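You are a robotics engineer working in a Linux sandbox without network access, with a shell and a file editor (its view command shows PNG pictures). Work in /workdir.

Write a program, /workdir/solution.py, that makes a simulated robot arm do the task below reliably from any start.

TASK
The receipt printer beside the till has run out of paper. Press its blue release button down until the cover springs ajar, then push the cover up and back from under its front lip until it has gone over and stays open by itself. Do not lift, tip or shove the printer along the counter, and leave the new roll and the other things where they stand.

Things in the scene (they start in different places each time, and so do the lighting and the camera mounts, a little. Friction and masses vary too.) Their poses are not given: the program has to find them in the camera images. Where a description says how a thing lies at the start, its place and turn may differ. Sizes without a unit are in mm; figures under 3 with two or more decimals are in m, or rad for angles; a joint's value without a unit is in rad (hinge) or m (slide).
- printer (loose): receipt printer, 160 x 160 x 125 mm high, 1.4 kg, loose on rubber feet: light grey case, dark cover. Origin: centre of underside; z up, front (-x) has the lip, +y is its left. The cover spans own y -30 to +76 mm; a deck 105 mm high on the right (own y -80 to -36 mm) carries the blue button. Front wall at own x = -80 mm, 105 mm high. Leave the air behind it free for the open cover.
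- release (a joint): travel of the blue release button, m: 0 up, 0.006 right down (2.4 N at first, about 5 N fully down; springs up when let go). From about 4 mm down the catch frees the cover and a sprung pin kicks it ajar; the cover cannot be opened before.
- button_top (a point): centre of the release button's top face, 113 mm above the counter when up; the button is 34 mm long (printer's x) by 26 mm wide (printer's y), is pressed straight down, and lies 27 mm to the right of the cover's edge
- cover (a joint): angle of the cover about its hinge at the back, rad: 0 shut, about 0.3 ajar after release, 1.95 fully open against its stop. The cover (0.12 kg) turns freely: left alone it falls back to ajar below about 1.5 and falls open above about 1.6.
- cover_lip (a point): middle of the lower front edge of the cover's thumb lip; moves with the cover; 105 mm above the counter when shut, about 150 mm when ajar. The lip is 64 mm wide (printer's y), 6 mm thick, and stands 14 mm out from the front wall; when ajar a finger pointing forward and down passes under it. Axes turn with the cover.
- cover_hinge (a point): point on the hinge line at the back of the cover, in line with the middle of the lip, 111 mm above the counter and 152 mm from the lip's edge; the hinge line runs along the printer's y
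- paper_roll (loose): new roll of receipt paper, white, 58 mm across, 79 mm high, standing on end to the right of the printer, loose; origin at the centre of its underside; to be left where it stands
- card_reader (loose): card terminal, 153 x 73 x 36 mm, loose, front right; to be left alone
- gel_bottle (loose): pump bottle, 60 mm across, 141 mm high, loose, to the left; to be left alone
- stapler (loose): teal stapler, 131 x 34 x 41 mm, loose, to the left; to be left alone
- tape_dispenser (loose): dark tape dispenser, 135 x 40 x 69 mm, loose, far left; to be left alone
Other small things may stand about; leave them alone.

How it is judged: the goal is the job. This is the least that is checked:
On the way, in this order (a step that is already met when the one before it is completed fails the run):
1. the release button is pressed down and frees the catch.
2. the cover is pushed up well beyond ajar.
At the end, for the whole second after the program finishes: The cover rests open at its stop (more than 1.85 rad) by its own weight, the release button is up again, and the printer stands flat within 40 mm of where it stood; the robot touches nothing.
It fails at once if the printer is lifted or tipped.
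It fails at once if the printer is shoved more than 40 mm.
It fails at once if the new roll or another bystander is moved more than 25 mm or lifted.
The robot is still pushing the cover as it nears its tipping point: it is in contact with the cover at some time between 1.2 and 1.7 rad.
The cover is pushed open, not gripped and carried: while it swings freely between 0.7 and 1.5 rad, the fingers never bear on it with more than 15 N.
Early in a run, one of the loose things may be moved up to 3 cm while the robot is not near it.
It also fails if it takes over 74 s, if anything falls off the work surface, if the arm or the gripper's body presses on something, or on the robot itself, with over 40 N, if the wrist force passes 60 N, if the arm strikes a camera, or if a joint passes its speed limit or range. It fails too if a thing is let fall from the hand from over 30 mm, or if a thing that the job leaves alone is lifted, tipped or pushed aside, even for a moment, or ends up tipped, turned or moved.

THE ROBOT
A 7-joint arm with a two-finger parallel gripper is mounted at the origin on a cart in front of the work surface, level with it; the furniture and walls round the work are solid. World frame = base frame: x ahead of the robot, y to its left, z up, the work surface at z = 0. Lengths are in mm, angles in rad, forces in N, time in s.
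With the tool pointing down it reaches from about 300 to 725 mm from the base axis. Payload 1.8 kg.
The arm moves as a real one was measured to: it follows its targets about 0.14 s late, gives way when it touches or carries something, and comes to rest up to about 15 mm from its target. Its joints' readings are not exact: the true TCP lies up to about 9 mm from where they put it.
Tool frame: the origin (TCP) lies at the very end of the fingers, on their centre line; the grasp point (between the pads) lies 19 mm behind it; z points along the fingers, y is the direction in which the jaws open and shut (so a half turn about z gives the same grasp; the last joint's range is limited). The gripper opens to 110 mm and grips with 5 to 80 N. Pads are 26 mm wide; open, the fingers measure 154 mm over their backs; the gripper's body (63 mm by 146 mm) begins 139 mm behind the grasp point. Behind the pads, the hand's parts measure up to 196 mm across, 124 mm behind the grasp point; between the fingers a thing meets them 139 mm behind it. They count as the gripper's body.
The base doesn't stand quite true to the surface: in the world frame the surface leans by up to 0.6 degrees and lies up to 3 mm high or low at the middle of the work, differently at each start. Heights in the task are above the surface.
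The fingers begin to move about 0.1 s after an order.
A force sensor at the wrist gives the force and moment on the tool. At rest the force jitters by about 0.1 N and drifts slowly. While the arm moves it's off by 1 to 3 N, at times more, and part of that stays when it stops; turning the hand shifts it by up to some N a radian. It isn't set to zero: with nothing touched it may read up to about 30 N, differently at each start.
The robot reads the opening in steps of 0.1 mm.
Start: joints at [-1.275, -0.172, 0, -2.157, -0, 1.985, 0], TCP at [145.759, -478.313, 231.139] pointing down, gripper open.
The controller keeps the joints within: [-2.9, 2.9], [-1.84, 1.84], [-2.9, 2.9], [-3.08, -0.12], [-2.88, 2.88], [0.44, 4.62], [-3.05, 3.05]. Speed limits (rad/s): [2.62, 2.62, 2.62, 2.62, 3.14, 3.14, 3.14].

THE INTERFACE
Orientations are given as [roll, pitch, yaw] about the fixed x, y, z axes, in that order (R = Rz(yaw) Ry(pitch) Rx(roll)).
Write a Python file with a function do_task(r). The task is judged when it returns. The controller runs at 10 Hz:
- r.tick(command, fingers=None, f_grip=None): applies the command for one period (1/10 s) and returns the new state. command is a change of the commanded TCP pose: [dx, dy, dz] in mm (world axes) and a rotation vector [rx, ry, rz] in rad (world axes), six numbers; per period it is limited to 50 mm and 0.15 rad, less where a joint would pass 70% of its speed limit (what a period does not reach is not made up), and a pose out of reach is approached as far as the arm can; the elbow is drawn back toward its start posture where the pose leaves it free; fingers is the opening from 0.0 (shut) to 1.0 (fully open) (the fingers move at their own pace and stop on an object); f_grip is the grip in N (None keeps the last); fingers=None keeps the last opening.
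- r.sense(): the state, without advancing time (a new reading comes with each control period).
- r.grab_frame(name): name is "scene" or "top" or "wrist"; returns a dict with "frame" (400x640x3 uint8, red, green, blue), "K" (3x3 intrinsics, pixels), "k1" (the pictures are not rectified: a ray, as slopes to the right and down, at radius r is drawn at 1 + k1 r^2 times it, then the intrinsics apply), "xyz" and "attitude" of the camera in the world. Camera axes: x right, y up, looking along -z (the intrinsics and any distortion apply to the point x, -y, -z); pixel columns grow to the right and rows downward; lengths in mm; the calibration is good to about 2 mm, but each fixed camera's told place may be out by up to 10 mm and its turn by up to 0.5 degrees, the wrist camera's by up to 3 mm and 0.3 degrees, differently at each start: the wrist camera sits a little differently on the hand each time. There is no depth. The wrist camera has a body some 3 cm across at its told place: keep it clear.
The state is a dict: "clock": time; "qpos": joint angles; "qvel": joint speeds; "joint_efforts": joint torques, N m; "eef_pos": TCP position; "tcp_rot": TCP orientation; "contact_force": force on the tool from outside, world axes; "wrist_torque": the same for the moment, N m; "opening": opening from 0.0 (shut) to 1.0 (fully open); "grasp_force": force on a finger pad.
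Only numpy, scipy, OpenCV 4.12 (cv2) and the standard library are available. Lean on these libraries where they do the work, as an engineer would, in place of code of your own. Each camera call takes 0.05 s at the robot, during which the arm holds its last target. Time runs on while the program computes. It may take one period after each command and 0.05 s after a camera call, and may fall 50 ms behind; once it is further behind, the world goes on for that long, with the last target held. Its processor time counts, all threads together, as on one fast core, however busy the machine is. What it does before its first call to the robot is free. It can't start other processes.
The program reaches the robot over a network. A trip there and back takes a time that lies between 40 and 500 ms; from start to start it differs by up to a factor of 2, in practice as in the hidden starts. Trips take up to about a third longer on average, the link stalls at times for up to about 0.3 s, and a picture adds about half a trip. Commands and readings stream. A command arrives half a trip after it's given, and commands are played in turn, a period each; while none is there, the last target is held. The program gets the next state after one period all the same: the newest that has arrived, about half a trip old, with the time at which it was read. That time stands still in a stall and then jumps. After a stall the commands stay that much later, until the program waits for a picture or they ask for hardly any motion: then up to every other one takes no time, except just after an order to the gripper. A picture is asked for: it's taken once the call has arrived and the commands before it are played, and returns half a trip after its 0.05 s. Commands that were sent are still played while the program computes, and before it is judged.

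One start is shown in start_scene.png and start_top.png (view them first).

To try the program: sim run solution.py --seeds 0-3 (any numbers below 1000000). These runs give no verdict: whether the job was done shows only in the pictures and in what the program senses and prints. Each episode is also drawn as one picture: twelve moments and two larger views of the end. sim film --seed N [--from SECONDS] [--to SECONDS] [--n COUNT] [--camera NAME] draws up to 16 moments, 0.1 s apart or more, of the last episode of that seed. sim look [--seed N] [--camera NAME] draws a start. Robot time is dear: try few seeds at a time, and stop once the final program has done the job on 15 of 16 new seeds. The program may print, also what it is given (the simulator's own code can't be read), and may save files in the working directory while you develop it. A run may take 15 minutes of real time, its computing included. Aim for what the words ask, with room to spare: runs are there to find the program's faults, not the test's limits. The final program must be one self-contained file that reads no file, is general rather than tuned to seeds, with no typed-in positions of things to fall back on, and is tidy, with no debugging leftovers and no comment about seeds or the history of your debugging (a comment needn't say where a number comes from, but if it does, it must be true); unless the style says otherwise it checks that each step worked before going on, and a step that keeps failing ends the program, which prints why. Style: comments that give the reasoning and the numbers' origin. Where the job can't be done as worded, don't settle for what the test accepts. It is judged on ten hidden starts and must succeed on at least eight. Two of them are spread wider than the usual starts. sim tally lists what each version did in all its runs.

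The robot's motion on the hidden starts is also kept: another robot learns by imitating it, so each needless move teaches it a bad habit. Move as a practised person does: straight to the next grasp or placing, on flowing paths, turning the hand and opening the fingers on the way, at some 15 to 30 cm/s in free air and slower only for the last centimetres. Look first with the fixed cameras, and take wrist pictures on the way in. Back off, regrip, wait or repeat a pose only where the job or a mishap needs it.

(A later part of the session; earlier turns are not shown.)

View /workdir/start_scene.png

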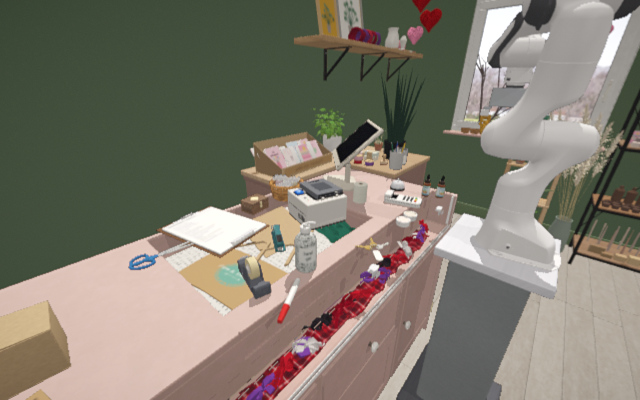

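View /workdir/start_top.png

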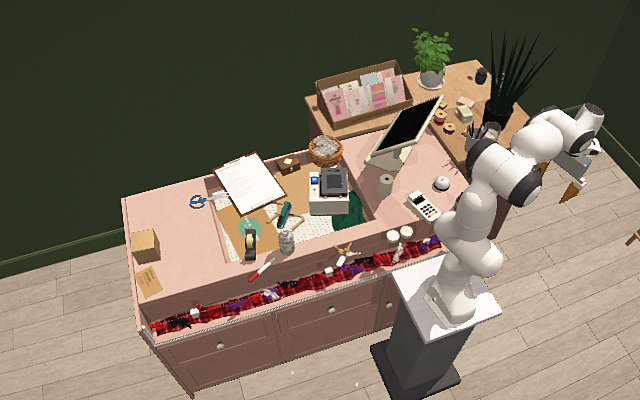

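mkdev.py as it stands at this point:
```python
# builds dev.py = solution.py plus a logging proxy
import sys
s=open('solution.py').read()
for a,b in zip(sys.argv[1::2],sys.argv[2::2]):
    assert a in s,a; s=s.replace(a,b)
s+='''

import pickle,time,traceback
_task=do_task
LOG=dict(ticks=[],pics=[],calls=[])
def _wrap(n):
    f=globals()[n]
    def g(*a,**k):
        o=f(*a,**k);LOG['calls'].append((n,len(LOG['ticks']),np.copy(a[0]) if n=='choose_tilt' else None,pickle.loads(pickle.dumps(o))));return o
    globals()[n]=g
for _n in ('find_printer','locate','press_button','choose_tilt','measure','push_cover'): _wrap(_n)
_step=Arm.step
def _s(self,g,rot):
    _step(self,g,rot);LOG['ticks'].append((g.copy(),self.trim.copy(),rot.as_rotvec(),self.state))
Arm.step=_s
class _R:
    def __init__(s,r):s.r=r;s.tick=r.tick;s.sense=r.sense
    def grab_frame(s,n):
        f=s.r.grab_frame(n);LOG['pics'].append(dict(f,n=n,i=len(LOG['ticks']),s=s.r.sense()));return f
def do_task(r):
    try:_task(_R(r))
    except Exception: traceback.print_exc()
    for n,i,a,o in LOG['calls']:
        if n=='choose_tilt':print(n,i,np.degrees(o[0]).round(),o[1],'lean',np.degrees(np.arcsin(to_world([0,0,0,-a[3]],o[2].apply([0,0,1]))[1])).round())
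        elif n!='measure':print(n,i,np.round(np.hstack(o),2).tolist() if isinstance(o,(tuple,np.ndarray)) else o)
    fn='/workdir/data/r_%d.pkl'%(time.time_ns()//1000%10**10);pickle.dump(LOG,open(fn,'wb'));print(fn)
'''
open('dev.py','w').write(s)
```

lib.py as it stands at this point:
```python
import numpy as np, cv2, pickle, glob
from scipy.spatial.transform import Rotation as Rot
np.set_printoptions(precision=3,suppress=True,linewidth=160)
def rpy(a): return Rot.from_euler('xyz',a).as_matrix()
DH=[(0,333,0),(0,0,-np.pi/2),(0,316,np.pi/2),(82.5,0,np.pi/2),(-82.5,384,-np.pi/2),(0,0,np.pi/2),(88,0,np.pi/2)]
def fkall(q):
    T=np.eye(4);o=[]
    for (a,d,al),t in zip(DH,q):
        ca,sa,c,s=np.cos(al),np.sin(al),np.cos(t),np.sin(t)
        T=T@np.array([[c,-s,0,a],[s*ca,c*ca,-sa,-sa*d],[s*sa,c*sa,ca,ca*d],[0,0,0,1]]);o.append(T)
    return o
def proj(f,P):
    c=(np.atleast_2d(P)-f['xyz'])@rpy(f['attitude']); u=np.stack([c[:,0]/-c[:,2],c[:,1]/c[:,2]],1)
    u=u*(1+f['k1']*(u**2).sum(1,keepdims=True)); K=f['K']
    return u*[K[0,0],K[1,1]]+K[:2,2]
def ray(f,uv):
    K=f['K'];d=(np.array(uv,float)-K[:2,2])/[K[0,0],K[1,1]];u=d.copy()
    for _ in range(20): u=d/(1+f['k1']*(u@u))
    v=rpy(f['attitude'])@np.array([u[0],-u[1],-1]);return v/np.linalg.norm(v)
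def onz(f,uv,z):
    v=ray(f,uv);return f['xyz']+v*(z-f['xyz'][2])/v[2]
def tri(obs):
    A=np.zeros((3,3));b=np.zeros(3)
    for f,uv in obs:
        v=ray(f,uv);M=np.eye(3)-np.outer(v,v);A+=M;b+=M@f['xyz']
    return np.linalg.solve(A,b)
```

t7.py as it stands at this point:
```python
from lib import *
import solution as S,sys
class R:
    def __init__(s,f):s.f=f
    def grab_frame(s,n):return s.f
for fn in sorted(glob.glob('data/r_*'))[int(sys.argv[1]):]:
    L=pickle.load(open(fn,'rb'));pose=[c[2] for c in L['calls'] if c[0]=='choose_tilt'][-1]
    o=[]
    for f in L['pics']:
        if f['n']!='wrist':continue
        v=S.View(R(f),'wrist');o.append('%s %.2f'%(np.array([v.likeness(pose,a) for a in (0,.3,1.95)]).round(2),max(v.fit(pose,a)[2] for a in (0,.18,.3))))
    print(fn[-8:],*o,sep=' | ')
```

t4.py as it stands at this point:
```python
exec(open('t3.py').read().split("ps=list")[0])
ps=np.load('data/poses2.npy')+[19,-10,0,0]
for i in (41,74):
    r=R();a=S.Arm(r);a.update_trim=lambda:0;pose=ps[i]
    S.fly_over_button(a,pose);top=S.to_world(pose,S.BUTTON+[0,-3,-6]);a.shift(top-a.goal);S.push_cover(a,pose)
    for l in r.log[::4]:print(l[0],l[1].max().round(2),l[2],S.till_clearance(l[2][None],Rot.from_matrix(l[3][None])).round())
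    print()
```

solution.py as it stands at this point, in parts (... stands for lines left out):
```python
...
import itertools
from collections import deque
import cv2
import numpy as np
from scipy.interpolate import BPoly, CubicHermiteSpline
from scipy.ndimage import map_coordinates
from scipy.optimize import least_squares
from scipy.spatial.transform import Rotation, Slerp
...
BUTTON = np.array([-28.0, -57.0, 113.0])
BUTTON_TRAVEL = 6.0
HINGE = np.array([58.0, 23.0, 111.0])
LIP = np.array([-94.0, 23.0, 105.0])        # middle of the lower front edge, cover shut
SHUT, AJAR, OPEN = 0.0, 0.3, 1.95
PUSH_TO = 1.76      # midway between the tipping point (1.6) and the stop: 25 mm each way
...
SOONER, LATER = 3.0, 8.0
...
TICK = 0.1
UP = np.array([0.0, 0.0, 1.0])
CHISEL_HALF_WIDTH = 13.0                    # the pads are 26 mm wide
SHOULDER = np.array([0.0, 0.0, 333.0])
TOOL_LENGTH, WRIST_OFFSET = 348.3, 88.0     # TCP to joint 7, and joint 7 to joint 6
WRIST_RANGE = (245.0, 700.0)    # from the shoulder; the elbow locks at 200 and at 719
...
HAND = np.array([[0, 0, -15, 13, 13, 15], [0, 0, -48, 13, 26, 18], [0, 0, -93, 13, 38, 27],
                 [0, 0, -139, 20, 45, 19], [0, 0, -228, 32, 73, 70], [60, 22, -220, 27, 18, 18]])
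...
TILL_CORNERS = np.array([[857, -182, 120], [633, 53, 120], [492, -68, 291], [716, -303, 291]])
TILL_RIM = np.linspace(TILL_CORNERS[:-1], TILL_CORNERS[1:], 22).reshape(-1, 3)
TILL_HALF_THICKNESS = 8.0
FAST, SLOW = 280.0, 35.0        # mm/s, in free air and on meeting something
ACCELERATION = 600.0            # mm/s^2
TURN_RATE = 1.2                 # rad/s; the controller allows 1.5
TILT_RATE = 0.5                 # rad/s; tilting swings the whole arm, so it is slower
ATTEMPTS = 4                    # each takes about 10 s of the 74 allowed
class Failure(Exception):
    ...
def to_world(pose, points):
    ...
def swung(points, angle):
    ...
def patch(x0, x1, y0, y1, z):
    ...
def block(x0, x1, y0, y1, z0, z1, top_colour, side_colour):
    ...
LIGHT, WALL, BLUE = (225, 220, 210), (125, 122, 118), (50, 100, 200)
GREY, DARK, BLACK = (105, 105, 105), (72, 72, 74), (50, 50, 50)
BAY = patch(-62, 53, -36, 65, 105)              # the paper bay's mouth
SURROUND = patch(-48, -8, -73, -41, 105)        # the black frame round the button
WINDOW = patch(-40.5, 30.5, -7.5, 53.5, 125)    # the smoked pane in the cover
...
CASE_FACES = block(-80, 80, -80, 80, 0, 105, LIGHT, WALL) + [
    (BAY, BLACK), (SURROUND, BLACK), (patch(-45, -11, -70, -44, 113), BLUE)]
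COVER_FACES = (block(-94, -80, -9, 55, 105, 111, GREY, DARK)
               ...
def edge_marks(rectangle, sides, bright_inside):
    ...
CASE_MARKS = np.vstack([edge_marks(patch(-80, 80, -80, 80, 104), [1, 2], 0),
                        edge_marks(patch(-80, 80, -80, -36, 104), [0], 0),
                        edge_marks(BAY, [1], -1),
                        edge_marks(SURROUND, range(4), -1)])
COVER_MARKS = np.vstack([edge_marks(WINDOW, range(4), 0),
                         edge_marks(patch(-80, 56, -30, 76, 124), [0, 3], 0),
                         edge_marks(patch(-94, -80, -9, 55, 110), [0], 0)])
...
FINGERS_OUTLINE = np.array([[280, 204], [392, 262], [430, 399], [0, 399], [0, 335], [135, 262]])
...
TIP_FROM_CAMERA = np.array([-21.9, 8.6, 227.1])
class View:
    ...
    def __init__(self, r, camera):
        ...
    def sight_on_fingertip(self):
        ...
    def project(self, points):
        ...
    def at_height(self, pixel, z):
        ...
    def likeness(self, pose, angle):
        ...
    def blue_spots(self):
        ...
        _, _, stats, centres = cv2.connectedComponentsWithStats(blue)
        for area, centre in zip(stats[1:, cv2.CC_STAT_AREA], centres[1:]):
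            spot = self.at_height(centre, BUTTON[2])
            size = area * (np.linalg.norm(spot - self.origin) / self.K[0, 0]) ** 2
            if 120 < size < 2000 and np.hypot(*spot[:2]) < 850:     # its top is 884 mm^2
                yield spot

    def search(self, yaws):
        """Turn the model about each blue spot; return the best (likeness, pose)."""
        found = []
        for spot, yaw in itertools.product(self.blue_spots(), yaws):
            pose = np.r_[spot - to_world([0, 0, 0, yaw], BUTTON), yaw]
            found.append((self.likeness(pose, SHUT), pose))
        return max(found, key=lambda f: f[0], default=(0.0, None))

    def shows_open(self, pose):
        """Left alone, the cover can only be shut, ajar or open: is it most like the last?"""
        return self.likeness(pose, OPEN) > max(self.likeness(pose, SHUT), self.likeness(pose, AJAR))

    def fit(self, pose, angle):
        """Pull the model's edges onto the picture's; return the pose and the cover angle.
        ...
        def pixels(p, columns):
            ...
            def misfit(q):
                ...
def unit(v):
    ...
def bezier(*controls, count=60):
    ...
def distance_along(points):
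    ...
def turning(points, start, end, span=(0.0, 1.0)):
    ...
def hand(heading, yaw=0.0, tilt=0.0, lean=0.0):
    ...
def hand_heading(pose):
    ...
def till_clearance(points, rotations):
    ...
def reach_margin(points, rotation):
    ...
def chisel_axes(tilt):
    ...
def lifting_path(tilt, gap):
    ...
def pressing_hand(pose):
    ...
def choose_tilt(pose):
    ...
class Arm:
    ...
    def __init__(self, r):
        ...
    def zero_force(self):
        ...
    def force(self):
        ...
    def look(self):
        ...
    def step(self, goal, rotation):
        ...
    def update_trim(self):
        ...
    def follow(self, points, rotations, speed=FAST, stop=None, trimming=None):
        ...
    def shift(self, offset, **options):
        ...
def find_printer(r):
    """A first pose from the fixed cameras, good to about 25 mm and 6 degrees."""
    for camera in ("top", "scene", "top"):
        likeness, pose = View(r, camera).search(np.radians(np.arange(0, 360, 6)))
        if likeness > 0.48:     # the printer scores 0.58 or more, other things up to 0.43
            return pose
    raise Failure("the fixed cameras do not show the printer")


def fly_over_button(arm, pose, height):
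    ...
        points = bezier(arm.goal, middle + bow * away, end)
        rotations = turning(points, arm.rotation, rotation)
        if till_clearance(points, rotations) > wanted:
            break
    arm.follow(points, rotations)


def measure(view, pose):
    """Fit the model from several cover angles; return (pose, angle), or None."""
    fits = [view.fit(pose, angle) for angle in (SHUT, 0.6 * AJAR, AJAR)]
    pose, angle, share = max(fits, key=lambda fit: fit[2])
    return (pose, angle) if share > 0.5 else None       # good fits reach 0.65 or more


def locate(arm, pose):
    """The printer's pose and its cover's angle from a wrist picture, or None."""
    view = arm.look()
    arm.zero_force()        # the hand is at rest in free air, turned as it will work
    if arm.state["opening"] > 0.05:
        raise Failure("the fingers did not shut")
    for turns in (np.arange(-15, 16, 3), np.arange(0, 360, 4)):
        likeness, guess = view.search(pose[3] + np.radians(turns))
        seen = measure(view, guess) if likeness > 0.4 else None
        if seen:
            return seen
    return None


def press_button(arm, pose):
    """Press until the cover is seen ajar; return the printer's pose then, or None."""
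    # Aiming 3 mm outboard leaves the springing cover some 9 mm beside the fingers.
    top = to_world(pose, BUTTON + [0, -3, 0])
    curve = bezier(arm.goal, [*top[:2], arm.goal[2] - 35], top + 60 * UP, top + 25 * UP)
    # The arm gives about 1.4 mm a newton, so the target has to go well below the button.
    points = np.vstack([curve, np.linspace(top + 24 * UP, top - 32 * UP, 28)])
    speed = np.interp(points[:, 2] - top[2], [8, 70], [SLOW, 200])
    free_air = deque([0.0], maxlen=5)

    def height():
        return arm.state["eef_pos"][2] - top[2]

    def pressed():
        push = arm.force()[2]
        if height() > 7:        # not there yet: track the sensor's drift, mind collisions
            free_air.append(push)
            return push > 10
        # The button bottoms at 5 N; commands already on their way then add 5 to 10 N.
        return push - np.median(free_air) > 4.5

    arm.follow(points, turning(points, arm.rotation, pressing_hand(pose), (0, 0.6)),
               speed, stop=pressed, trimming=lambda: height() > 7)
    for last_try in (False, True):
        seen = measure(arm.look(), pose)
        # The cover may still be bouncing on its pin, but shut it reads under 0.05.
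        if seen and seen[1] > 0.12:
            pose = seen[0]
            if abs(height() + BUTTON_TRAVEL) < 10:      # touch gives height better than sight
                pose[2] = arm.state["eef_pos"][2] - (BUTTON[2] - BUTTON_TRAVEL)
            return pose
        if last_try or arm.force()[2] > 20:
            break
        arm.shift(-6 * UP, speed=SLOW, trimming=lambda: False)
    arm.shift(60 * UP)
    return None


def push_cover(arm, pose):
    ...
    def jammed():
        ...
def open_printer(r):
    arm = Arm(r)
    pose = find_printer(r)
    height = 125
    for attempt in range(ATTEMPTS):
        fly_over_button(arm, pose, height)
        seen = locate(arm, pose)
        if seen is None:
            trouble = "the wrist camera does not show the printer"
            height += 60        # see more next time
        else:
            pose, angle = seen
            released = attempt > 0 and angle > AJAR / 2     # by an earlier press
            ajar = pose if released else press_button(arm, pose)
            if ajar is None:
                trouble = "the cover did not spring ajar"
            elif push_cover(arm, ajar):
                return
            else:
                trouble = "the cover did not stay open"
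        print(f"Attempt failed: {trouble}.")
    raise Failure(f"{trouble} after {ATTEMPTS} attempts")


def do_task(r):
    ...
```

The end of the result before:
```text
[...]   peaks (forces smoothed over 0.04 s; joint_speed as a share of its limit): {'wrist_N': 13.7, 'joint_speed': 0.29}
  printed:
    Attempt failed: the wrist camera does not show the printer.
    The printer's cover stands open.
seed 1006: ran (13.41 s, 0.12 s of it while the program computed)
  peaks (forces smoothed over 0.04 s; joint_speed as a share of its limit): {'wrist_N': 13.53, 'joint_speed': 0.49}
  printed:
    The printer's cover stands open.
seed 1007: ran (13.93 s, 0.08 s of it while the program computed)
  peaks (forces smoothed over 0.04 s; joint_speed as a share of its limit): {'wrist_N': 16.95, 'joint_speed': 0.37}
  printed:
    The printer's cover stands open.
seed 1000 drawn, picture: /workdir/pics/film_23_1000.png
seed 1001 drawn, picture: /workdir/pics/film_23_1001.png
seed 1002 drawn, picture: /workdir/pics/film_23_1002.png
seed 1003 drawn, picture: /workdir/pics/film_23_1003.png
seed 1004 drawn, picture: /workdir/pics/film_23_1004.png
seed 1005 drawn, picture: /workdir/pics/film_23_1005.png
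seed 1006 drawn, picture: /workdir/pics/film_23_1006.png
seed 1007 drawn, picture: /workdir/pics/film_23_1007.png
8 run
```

```bash
cd /workdir; python3 mkdev.py "        if seen is None:" "        return
        if seen is None:"; sim run dev.py --seeds 1005 | tee o.txt; mv $(grep -o '/workdir/data/r_.*' o.txt) data/x1005.pkl; cat > t9.py <<'E'
from lib import *
import solution as S
class R:
    def __init__(s,f):s.f=f
    def grab_frame(s,n):return s.f
L=pickle.load(open('data/x1005.pkl','rb'));pose=L['calls'][0][3];f=L['pics'][-1];v=S.View(R(f),'wrist')
print(list(v.blue_spots()));sc,p=v.search(pose[3]+np.radians(np.arange(-15,16,3)));print(sc,p)
if p is not None:print([v.fit(p,a) for a in(0,.18,.3)])
cv2.imwrite('z.png',cv2.resize(f['frame'][...,::-1],None,fx=2,fy=2))
E
python3 t9.py; OMP_NUM_THREADS=1 python3 t3.py | awk '$13<4 && NF>14'
cat > t4.py <<'E'
exec(open('t3.py').read().split("ps=list")[0])
ps=np.load('data/poses2.npy')+[19,-10,0,0]
r=R();a=S.Arm(r);a.update_trim=lambda:0;pose=ps[74];a.look=lambda:None;S.measure=lambda *a:None
S.fly_over_button(a,pose,125);n=len(r.log);S.press_button(a,pose)
for l in r.log[n-1:n+24]:print(l[2],np.degrees(np.arctan2(l[3][1,0],l[3][0,0])).round(),S.till_clearance(l[2][None],Rot.from_matrix(l[3][None])).round())
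E
python3 t4.py
```

View /workdir/z.png

```text
seed 1005: ran (5.82 s, 0.23 s of it while the program computed)
  peaks (forces smoothed over 0.04 s; joint_speed as a share of its limit): {'wrist_N': 1.44, 'joint_speed': 0.29}
  printed:
    The printer's cover stands open.
    find_printer 0 [530.21, 256.98, 0.0, 2.93]
    locate 37 None
    /workdir/data/r_2743852077.pkl
seed 1005 drawn, picture: /workdir/pics/film_24_1005.png
1 run
[array([592.819, 319.758, 113.   ])]
0.5840695625035841 [541.994 281.682   0.      2.67 ]
[(array([538.75 , 276.517,  17.56 ,   2.685]), np.float64(-0.09487767803190152), np.float64(0.2375)), (array([539.193, 277.567,  18.413,   2.691]), np.float64(-0.062091102751346376), np.float64(0.22083333333333333)), (array([540.616, 280.199,  -0.835,   2.659]), np.float64(0.3364810358259206), np.float64(0.1859504132231405))]
[451.04  91.67   0.     5.   -24.     0.15  -2.16   0.24   0.     0.04  -4.28   8.33   2.7    5.1    0.02  11.  ]
[607.13 365.93 354.    35.    24.     0.63  -0.8    0.72   0.     0.12 164.3   13.93   3.9    5.5    0.05  16.  ]
[523.176   4.279 298.   ] 60.0 43.0
[524.391   6.06  296.024] 60.0 43.0
[527.734  10.963 289.567] 61.0 43.0
[532.356  17.741 277.482] 65.0 41.0
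[536.516  23.842 261.921] 71.0 37.0
[539.148  27.702 248.312] 78.0 33.0
[541.073  30.525 235.259] 85.0 29.0
[542.596  32.759 221.731] 92.0 25.0
[543.885  34.649 206.246] 98.0 21.0
[544.946  36.206 187.009] 104.0 19.0
[545.514  37.038 168.832] 106.0 20.0
[545.72   37.34  154.741] 106.0 16.0
[545.771  37.415 143.903] 106.0 15.0
[545.774  37.42  135.569] 106.0 15.0
[545.774  37.42  129.159] 106.0 15.0
[545.774  37.42  124.231] 106.0 15.0
[545.774  37.42  120.397] 106.0 15.0
[545.774  37.42  116.941] 106.0 15.0
[545.774  37.42  113.486] 106.0 13.0
[545.774  37.42  110.03 ] 106.0 12.0
[545.774  37.42  106.574] 106.0 11.0
[545.774  37.42  103.118] 106.0 10.0
[545.774  37.42   99.662] 106.0 10.0
[545.774  37.42   96.206] 106.0 10.0
[545.774  37.42   92.75 ] 106.0 10.0
```

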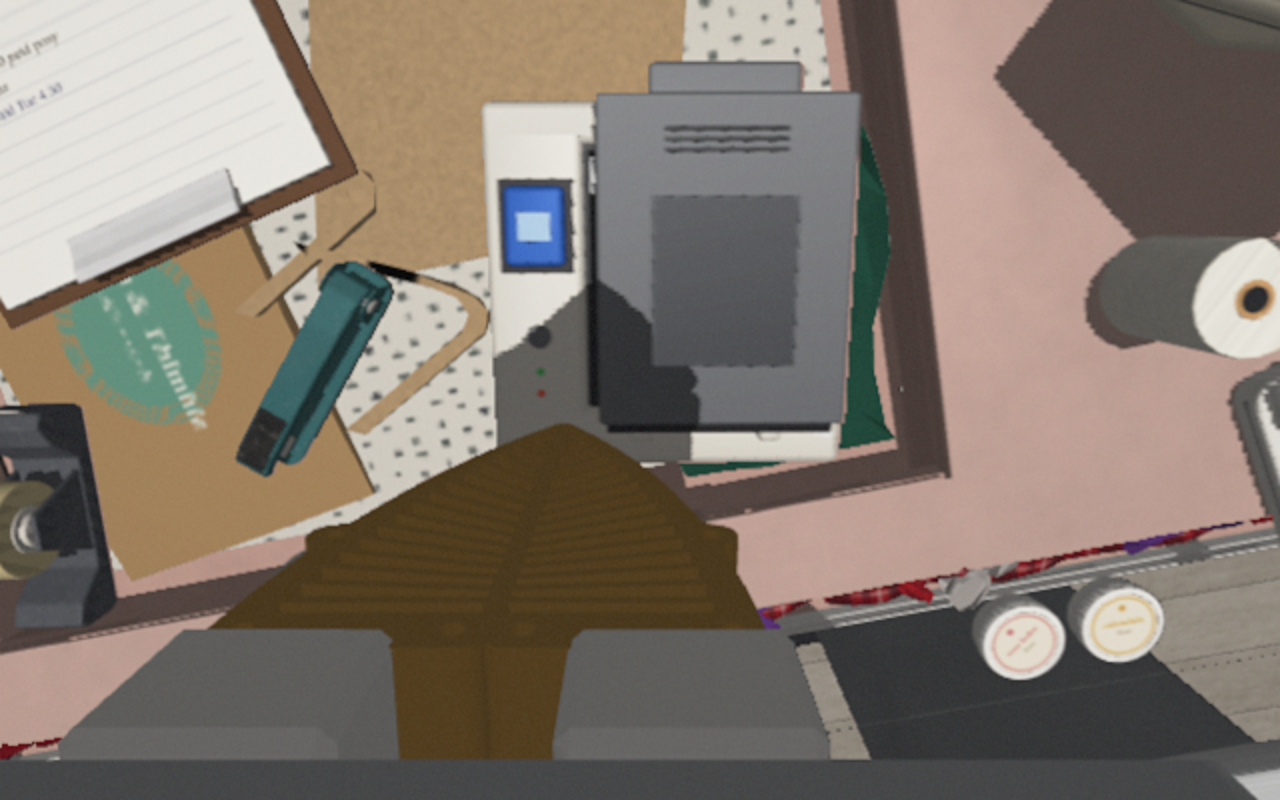

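```bash
cd /workdir; python3 - <<'E'
s=open('solution.py').read()
def rep(a,b):
    global s
    assert a in s,a;s=s.replace(a,b)
i=s.index("    def search(self");j=s.index("    def shows_open")
s=s[:i]+'''    def guesses(self, yaws):
        """Printer poses with these yaws that put the button on a blue spot."""
        return [np.r_[spot - to_world([0, 0, 0, yaw], BUTTON), yaw]
                for yaw, spot in itertools.product(yaws, self.blue_spots())]

    def search(self):
        """Turn the model right round each blue spot; return the best (likeness, pose)."""
        poses = self.guesses(np.radians(np.arange(0, 360, 6)))
        return max(((self.likeness(pose, SHUT), pose) for pose in poses),
                   key=lambda found: found[0], default=(0.0, None))

'''+s[j:]
rep("View(r, camera).search(np.radians(np.arange(0, 360, 6)))","View(r, camera).search()")
i=s.index("    for turns in (np.arange(-15");j=s.index("def press_button")
s=s[:i]+'''    # The hand's shadow often lies across the printer.  It misleads the correlation but
    # hardly the edges, so these decide, starting from the yaw that is already known.
    for guess in view.guesses(pose[3] + np.radians([0, 5, -5, 10, -10, 15, -15])):
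        seen = measure(view, guess, 0.65)
        if seen:
            return seen
    _, guess = view.search()        # in case the printer has been turned further
    return None if guess is None else measure(view, guess, 0.65)


'''+s[j:]
rep('''def measure(view, pose):
    """Fit the model from several cover angles; return (pose, angle), or None."""''','''def measure(view, pose, least_share):
    """Fit the model from several cover angles; return (pose, angle), or None if poor."""''')
rep("share > 0.5 else None       # good fits reach 0.65 or more","share > least_share else None")
rep("measure(arm.look(), pose)","measure(arm.look(), pose, 0.5)      # the fingers' shadow is large here")
open('solution.py','w').write(s)
E
cat > t10.py <<'E'
from lib import *
import solution as S,time
class R:
    def __init__(s,f):s.f=f
    def grab_frame(s,n):return s.f
class A:
    state={'opening':0}
    def zero_force(s):pass
for fn in sorted(glob.glob('data/r_*'))+['data/x1005.pkl']:
    L=pickle.load(open(fn,'rb'));pose=L['calls'][0][3];v=S.View(R(L['pics'][1]),'wrist');a=A();a.look=lambda:v
    t=time.process_time();ref,ang=S.locate(a,pose);t=time.process_time()-t
    good=[];bad=[0];worst=0
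    for d in range(-21,22,3):
        for g in v.guesses([ref[3]+np.radians(d)]):
            f=max((v.fit(g,x) for x in(0,.18,.3)),key=lambda f:f[2]);e=np.linalg.norm(S.to_world(f[0],S.LIP)[:2]-S.to_world(ref,S.LIP)[:2])
            (good if e<2 else bad).append(f[2])
        o=S.locate(a,ref+[0,0,0,np.radians(d)]);worst=max(worst,99 if o is None else np.linalg.norm(S.to_world(o[0],S.BUTTON)[:2]-S.to_world(ref,S.BUTTON)[:2]))
    print(fn[-8:-4],'coarse yaw err %.1f'%np.degrees(ref[3]-pose[3]),'ang %.2f t %.2f'%(ang,t),'good n %d min %.2f'%(len(good),min(good)),'bad max %.2f'%max(bad),'worst button err %.1f'%worst)
E
OMP_NUM_THREADS=1 python3 t10.py; python3 t7.py 4
```

```text
4832 coarse yaw err 2.0 ang 0.01 t 0.10 good n 8 min 0.50 bad max 0.58 worst button err 0.2
6423 coarse yaw err 1.2 ang 0.03 t 0.08 good n 7 min 0.54 bad max 0.63 worst button err 0.8
0137 coarse yaw err -1.1 ang 0.03 t 0.09 good n 10 min 0.57 bad max 0.41 worst button err 0.5
7528 coarse yaw err 0.3 ang 0.02 t 0.07 good n 8 min 0.54 bad max 0.62 worst button err 0.8
4846 coarse yaw err -0.7 ang 0.02 t 0.05 good n 7 min 0.69 bad max 0.60 worst button err 0.2
4389 coarse yaw err 3.1 ang 0.04 t 0.07 good n 10 min 0.54 bad max 0.46 worst button err 0.4
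6730 coarse yaw err 0.1 ang 0.03 t 0.05 good n 8 min 0.89 bad max 0.45 worst button err 0.1
6211 coarse yaw err 2.1 ang 0.02 t 0.08 good n 6 min 0.83 bad max 0.57 worst button err 0.1
9909 coarse yaw err 0.6 ang 0.01 t 0.05 good n 9 min 0.51 bad max 0.50 worst button err 0.2
8322 coarse yaw err 0.2 ang 0.00 t 0.07 good n 6 min 0.87 bad max 0.46 worst button err 0.3
1622 coarse yaw err 0.1 ang 0.03 t 0.05 good n 8 min 0.89 bad max 0.45 worst button err 0.1
1005 coarse yaw err 1.1 ang 0.02 t 0.05 good n 6 min 0.75 bad max 0.57 worst button err 0.8
4846.pkl | [0.79 0.74 0.47] 0.85 | [0.63 0.75 0.49] 0.81 | [0.52 0.49 0.75] 0.51
4389.pkl | [0.76 0.65 0.41] 0.96 | [0.47 0.58 0.38] 0.75 | [0.42 0.39 0.71] 0.63
6730.pkl | [0.7  0.67 0.53] 0.90 | [0.76 0.7  0.58] 0.79 | [0.17 0.32 0.77] 0.68
6211.pkl | [0.73 0.7  0.38] 0.87 | [0.76 0.8  0.31] 0.86 | [0.19 0.23 0.71] 0.68
9909.pkl | [0.82 0.74 0.58] 0.89 | [0.81 0.88 0.41] 0.80 | [0.31 0.31 0.56] 0.38
8322.pkl | [0.75 0.74 0.38] 0.91 | [0.81 0.87 0.34] 0.81 | [0.57 0.59 0.84] 0.52
1622.pkl | [0.7  0.67 0.53] 0.90 | [0.76 0.7  0.58] 0.79 | [0.1  0.25 0.75] 0.71
```

```bash
cd /workdir; sim run solution.py --seeds 2000-2007 > run2.txt; grep -v drawn run2.txt | grep -v printed; cat > mont.py <<'E'
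import cv2,numpy as np,sys,re
fs=re.findall(r'picture: (\S+)',open(sys.argv[1]).read());o=[]
for f in fs:
    m=cv2.imread(f);w=m[675:,:600];t=m[675:,600:]
    w=cv2.resize(w,(440,330));t=cv2.resize(t[130:295,210:430],(440,330),interpolation=2);x=np.hstack([w,t]);cv2.putText(x,f[-8:-4],(5,45),0,.9,(0,255,255),2);o.append(x)
cv2.imwrite('z.png',np.vstack([np.hstack(o[i:i+2]) for i in range(0,len(o),2)]))
E
python3 mont.py run2.txt
```

View /workdir/z.png

```text
seed 2000: ran (13.68 s, 0.21 s of it while the program computed)
  peaks (forces smoothed over 0.04 s; joint_speed as a share of its limit): {'wrist_N': 18.44, 'joint_speed': 0.27}
    The printer's cover stands open.
seed 2001: ran (14.53 s, 0.06 s of it while the program computed)
  peaks (forces smoothed over 0.04 s; joint_speed as a share of its limit): {'wrist_N': 13.28, 'joint_speed': 0.36}
    The printer's cover stands open.
seed 2002: ran (18.67 s, 1.31 s of it while the program computed)
  peaks (forces smoothed over 0.04 s; joint_speed as a share of its limit): {'wrist_N': 14.48, 'joint_speed': 0.35}
    Attempt failed: the cover did not stay open.
    Attempt failed: the wrist camera does not show the printer.
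    Attempt failed: the wrist camera does not show the printer.
    Attempt failed: the wrist camera does not show the printer.
    Stopped: the wrist camera does not show the printer after 4 attempts.
seed 2003: ran (14.58 s, 0.22 s of it while the program computed)
  peaks (forces smoothed over 0.04 s; joint_speed as a share of its limit): {'wrist_N': 17.88, 'joint_speed': 0.33}
    The printer's cover stands open.
seed 2004: ran (13.39 s, 0.14 s of it while the program computed)
  peaks (forces smoothed over 0.04 s; joint_speed as a share of its limit): {'wrist_N': 13.26, 'joint_speed': 0.27}
    The printer's cover stands open.
seed 2005: ran (13.79 s, 0.17 s of it while the program computed)
  peaks (forces smoothed over 0.04 s; joint_speed as a share of its limit): {'wrist_N': 18.78, 'joint_speed': 0.61}
    The printer's cover stands open.
seed 2006: ran (13.65 s, 0.07 s of it while the program computed)
  peaks (forces smoothed over 0.04 s; joint_speed as a share of its limit): {'wrist_N': 16.54, 'joint_speed': 0.3}
    The printer's cover stands open.
seed 2007: ran (14.27 s, 0.18 s of it while the program computed)
  peaks (forces smoothed over 0.04 s; joint_speed as a share of its limit): {'wrist_N': 20.27, 'joint_speed': 0.38}
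    The printer's cover stands open.
8 run
```

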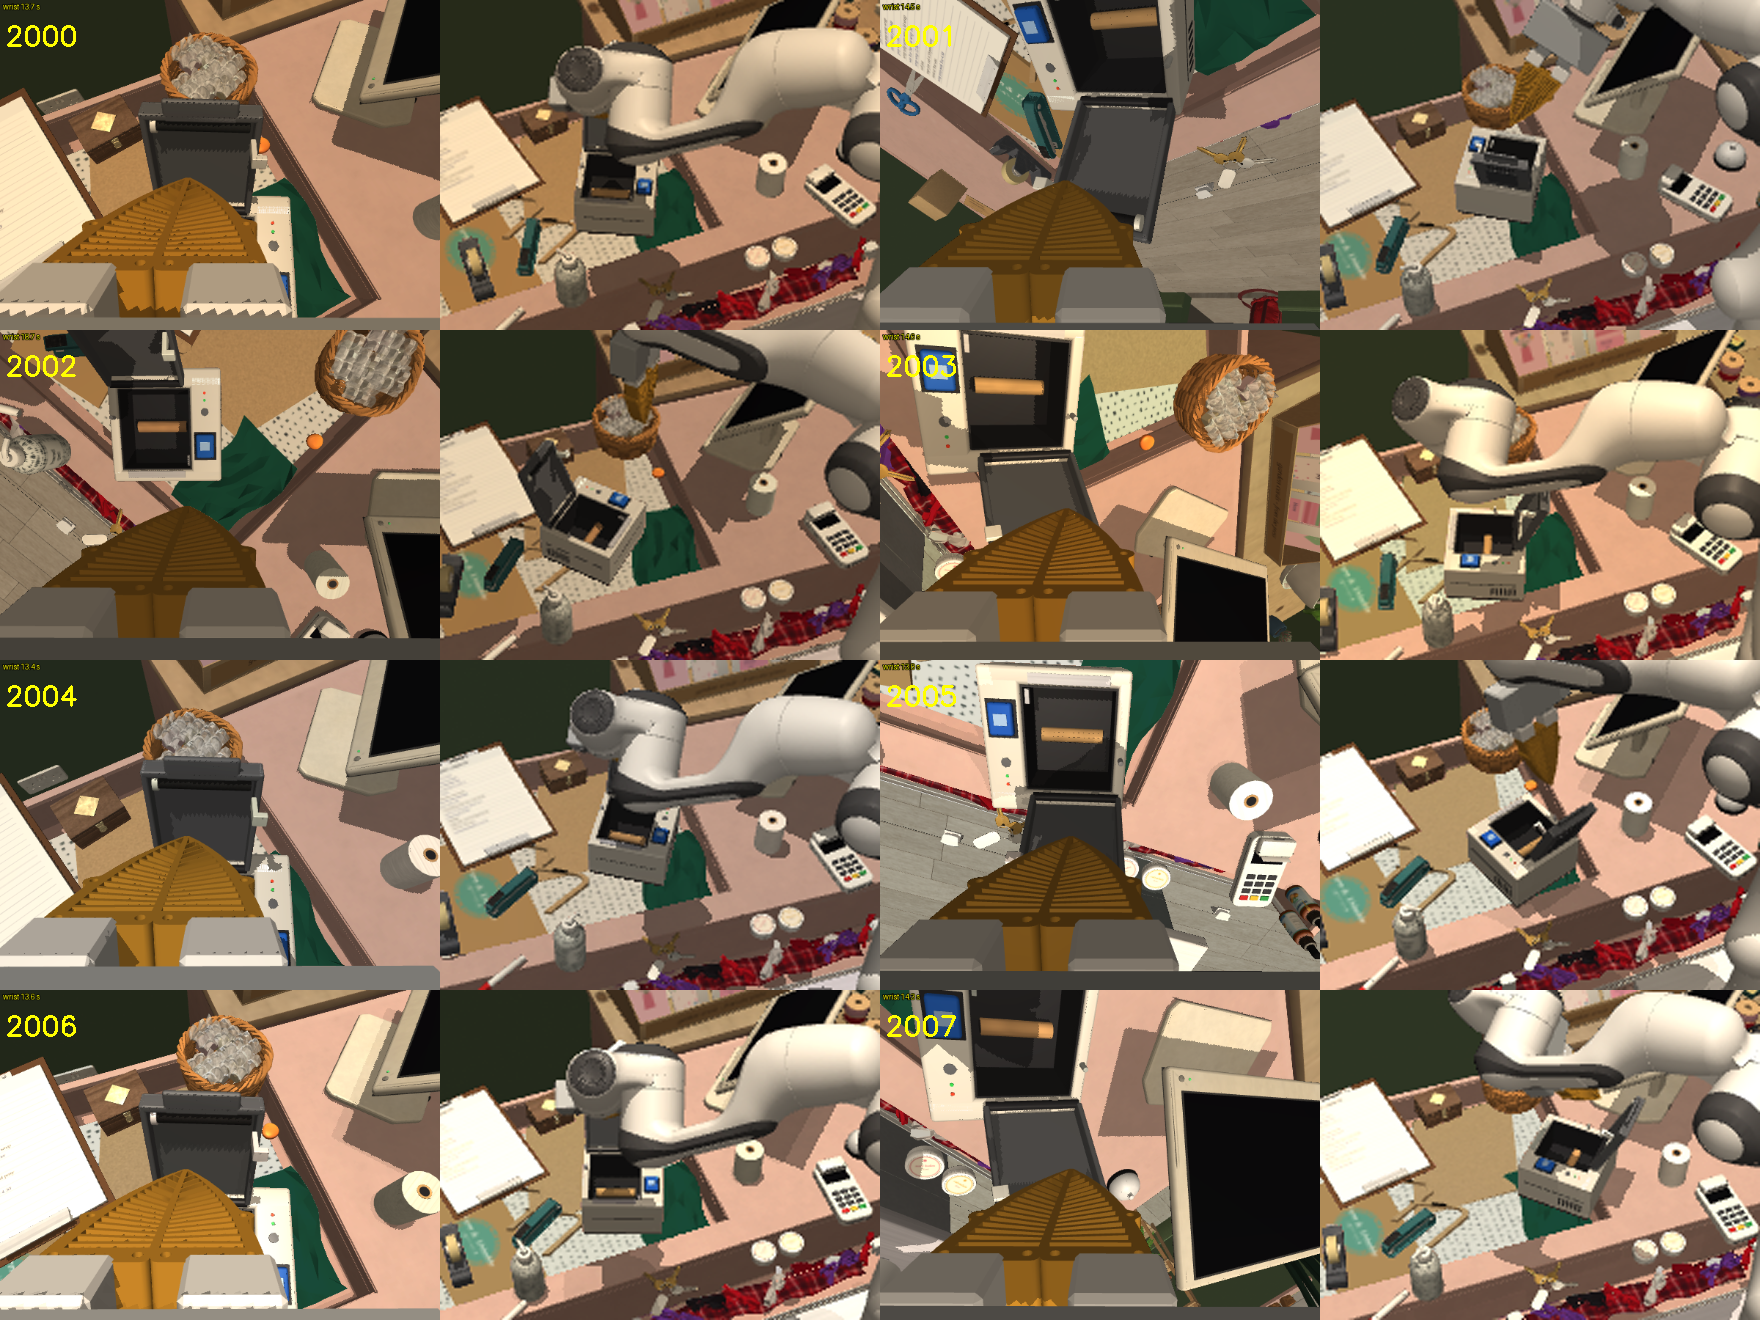

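```bash
cd /workdir; python3 mkdev.py "ATTEMPTS = 4 " "ATTEMPTS = 1 "; sim run dev.py --seeds 2002; python3 summ.py 0
```

View /workdir/z.png

```text
seed 2002: ran (13.7 s, 0.12 s of it while the program computed)
  peaks (forces smoothed over 0.04 s; joint_speed as a share of its limit): {'wrist_N': 16.46, 'joint_speed': 0.35}
  printed:
    Attempt failed: the cover did not stay open.
    Stopped: the cover did not stay open after 1 attempts.
    find_printer 0 [523.88, 367.95, 0.0, 0.73]
    locate 35 [524.57, 353.83, 1.95, 0.77, 0.03]
    press_button 57 [524.4, 354.22, 5.01, 0.76]
    choose_tilt 57 35.0 16 lean -0.0
    push_cover 110 False
    /workdir/data/r_3021405155.pkl
seed 2002 drawn, picture: /workdir/pics/film_33_2002.png
1 run
4832 pics 3 press [ 1.268 -8.514  0.   ] dz 1.9 ang 0.26 tilt 25 gap 17 depth 21 low 110 y 21 Fmax 3.4 end 1.74 till 53 q3 0.33 q4 -1.86 shift [-2.17 -1.06 -0.01] [0.04 0.16 0.79]
6423 pics 3 press [-1.948 -2.085  0.   ] dz 0.7 ang 0.23 tilt 15 gap 17 depth 12 low 106 y 25 Fmax 4.3 end 1.80 till 127 q3 0.46 q4 -1.04 shift [-1.8   0.84  0.  ] [0.36 0.26 0.63]
0137 pics 3 press [ 1.854 -6.733  0.   ] dz 5.2 ang 0.26 tilt 5 gap 11 depth 19 low 106 y 22 Fmax 3.0 end 1.76 till 2 q3 0.64 q4 -1.70 shift [0.61 1.55 0.01] [0.48 0.45 0.79]
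7528 pics 5 press [-1.489 -1.762  0.   ] dz 0.0 ang 0.31 tilt 0 gap 9 depth 28 low 91 y 23 Fmax 3.2 end 1.81 till 150 q3 0.53 q4 -1.44 shift [2.01 0.61 0.01] [0.42 0.39 0.85]
4846 pics 3 press [-1.414  0.911  0.   ] dz -0.0 ang 0.29 tilt 20 gap 18 depth 20 low 104 y 27 Fmax 3.4 end 1.79 till 135 q3 0.43 q4 -0.95 shift [0.36 1.87 0.01] [0.52 0.49 0.75]
4389 pics 3 press [-2.933 -4.514  0.   ] dz -0.3 ang 0.27 tilt 20 gap 17 depth 17 low 106 y 20 Fmax 3.1 end 1.78 till 0 q3 0.59 q4 -1.01 shift [1.82 0.09 0.01] [0.42 0.39 0.71]
6730 pics 3 press [ 2.369 -6.79   0.   ] dz 4.1 ang 0.30 tilt 15 gap 17 depth 24 low 112 y 20 Fmax 6.6 end 1.76 till 2 q3 0.24 q4 -1.88 shift [-1.78 -9.38 -0.  ] [0.17 0.32 0.77]
6211 pics 3 press [ 2.416 -0.434  0.   ] dz -2.2 ang 0.31 tilt 25 gap 20 depth 19 low 108 y 28 Fmax 3.5 end 1.77 till 151 q3 0.93 q4 -1.21 shift [-0.52  0.49 -0.01] [0.19 0.23 0.71]
9909 pics 3 press [ 2.504 -4.694  0.   ] dz -0.6 ang 0.27 tilt 35 gap 22 depth 15 low 119 y 23 Fmax 2.8 end 1.71 till 101 q3 0.46 q4 -1.87 shift [4.06 8.7  0.  ] [0.31 0.31 0.56]
8322 pics 3 press [ 1.257 -1.635  0.   ] dz -1.5 ang 0.29 tilt 28 gap 19 depth 17 low 118 y 20 Fmax 2.7 end 1.74 till 43 q3 0.42 q4 -2.06 shift [-0.75 -0.72 -0.01] [0.57 0.59 0.84]
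1622 pics 3 press [ 2.369 -6.79   0.   ] dz 4.1 ang 0.30 tilt 21 gap 16 depth 21 low 114 y 20 Fmax 4.5 end 1.72 till 2 q3 0.24 q4 -1.88 shift [-3.03 -1.18  0.02] [0.1  0.25 0.75]
5155 pics 3 press [ 0.818 -4.56   0.   ] dz 0.9 ang 0.32 tilt 35 gap 21 depth 14 low 120 y 24 Fmax 2.4 end 1.73 till 102 q3 0.47 q4 -1.84 shift [ 7.96  8.94 -0.01] [0.58 0.58 0.49]
```

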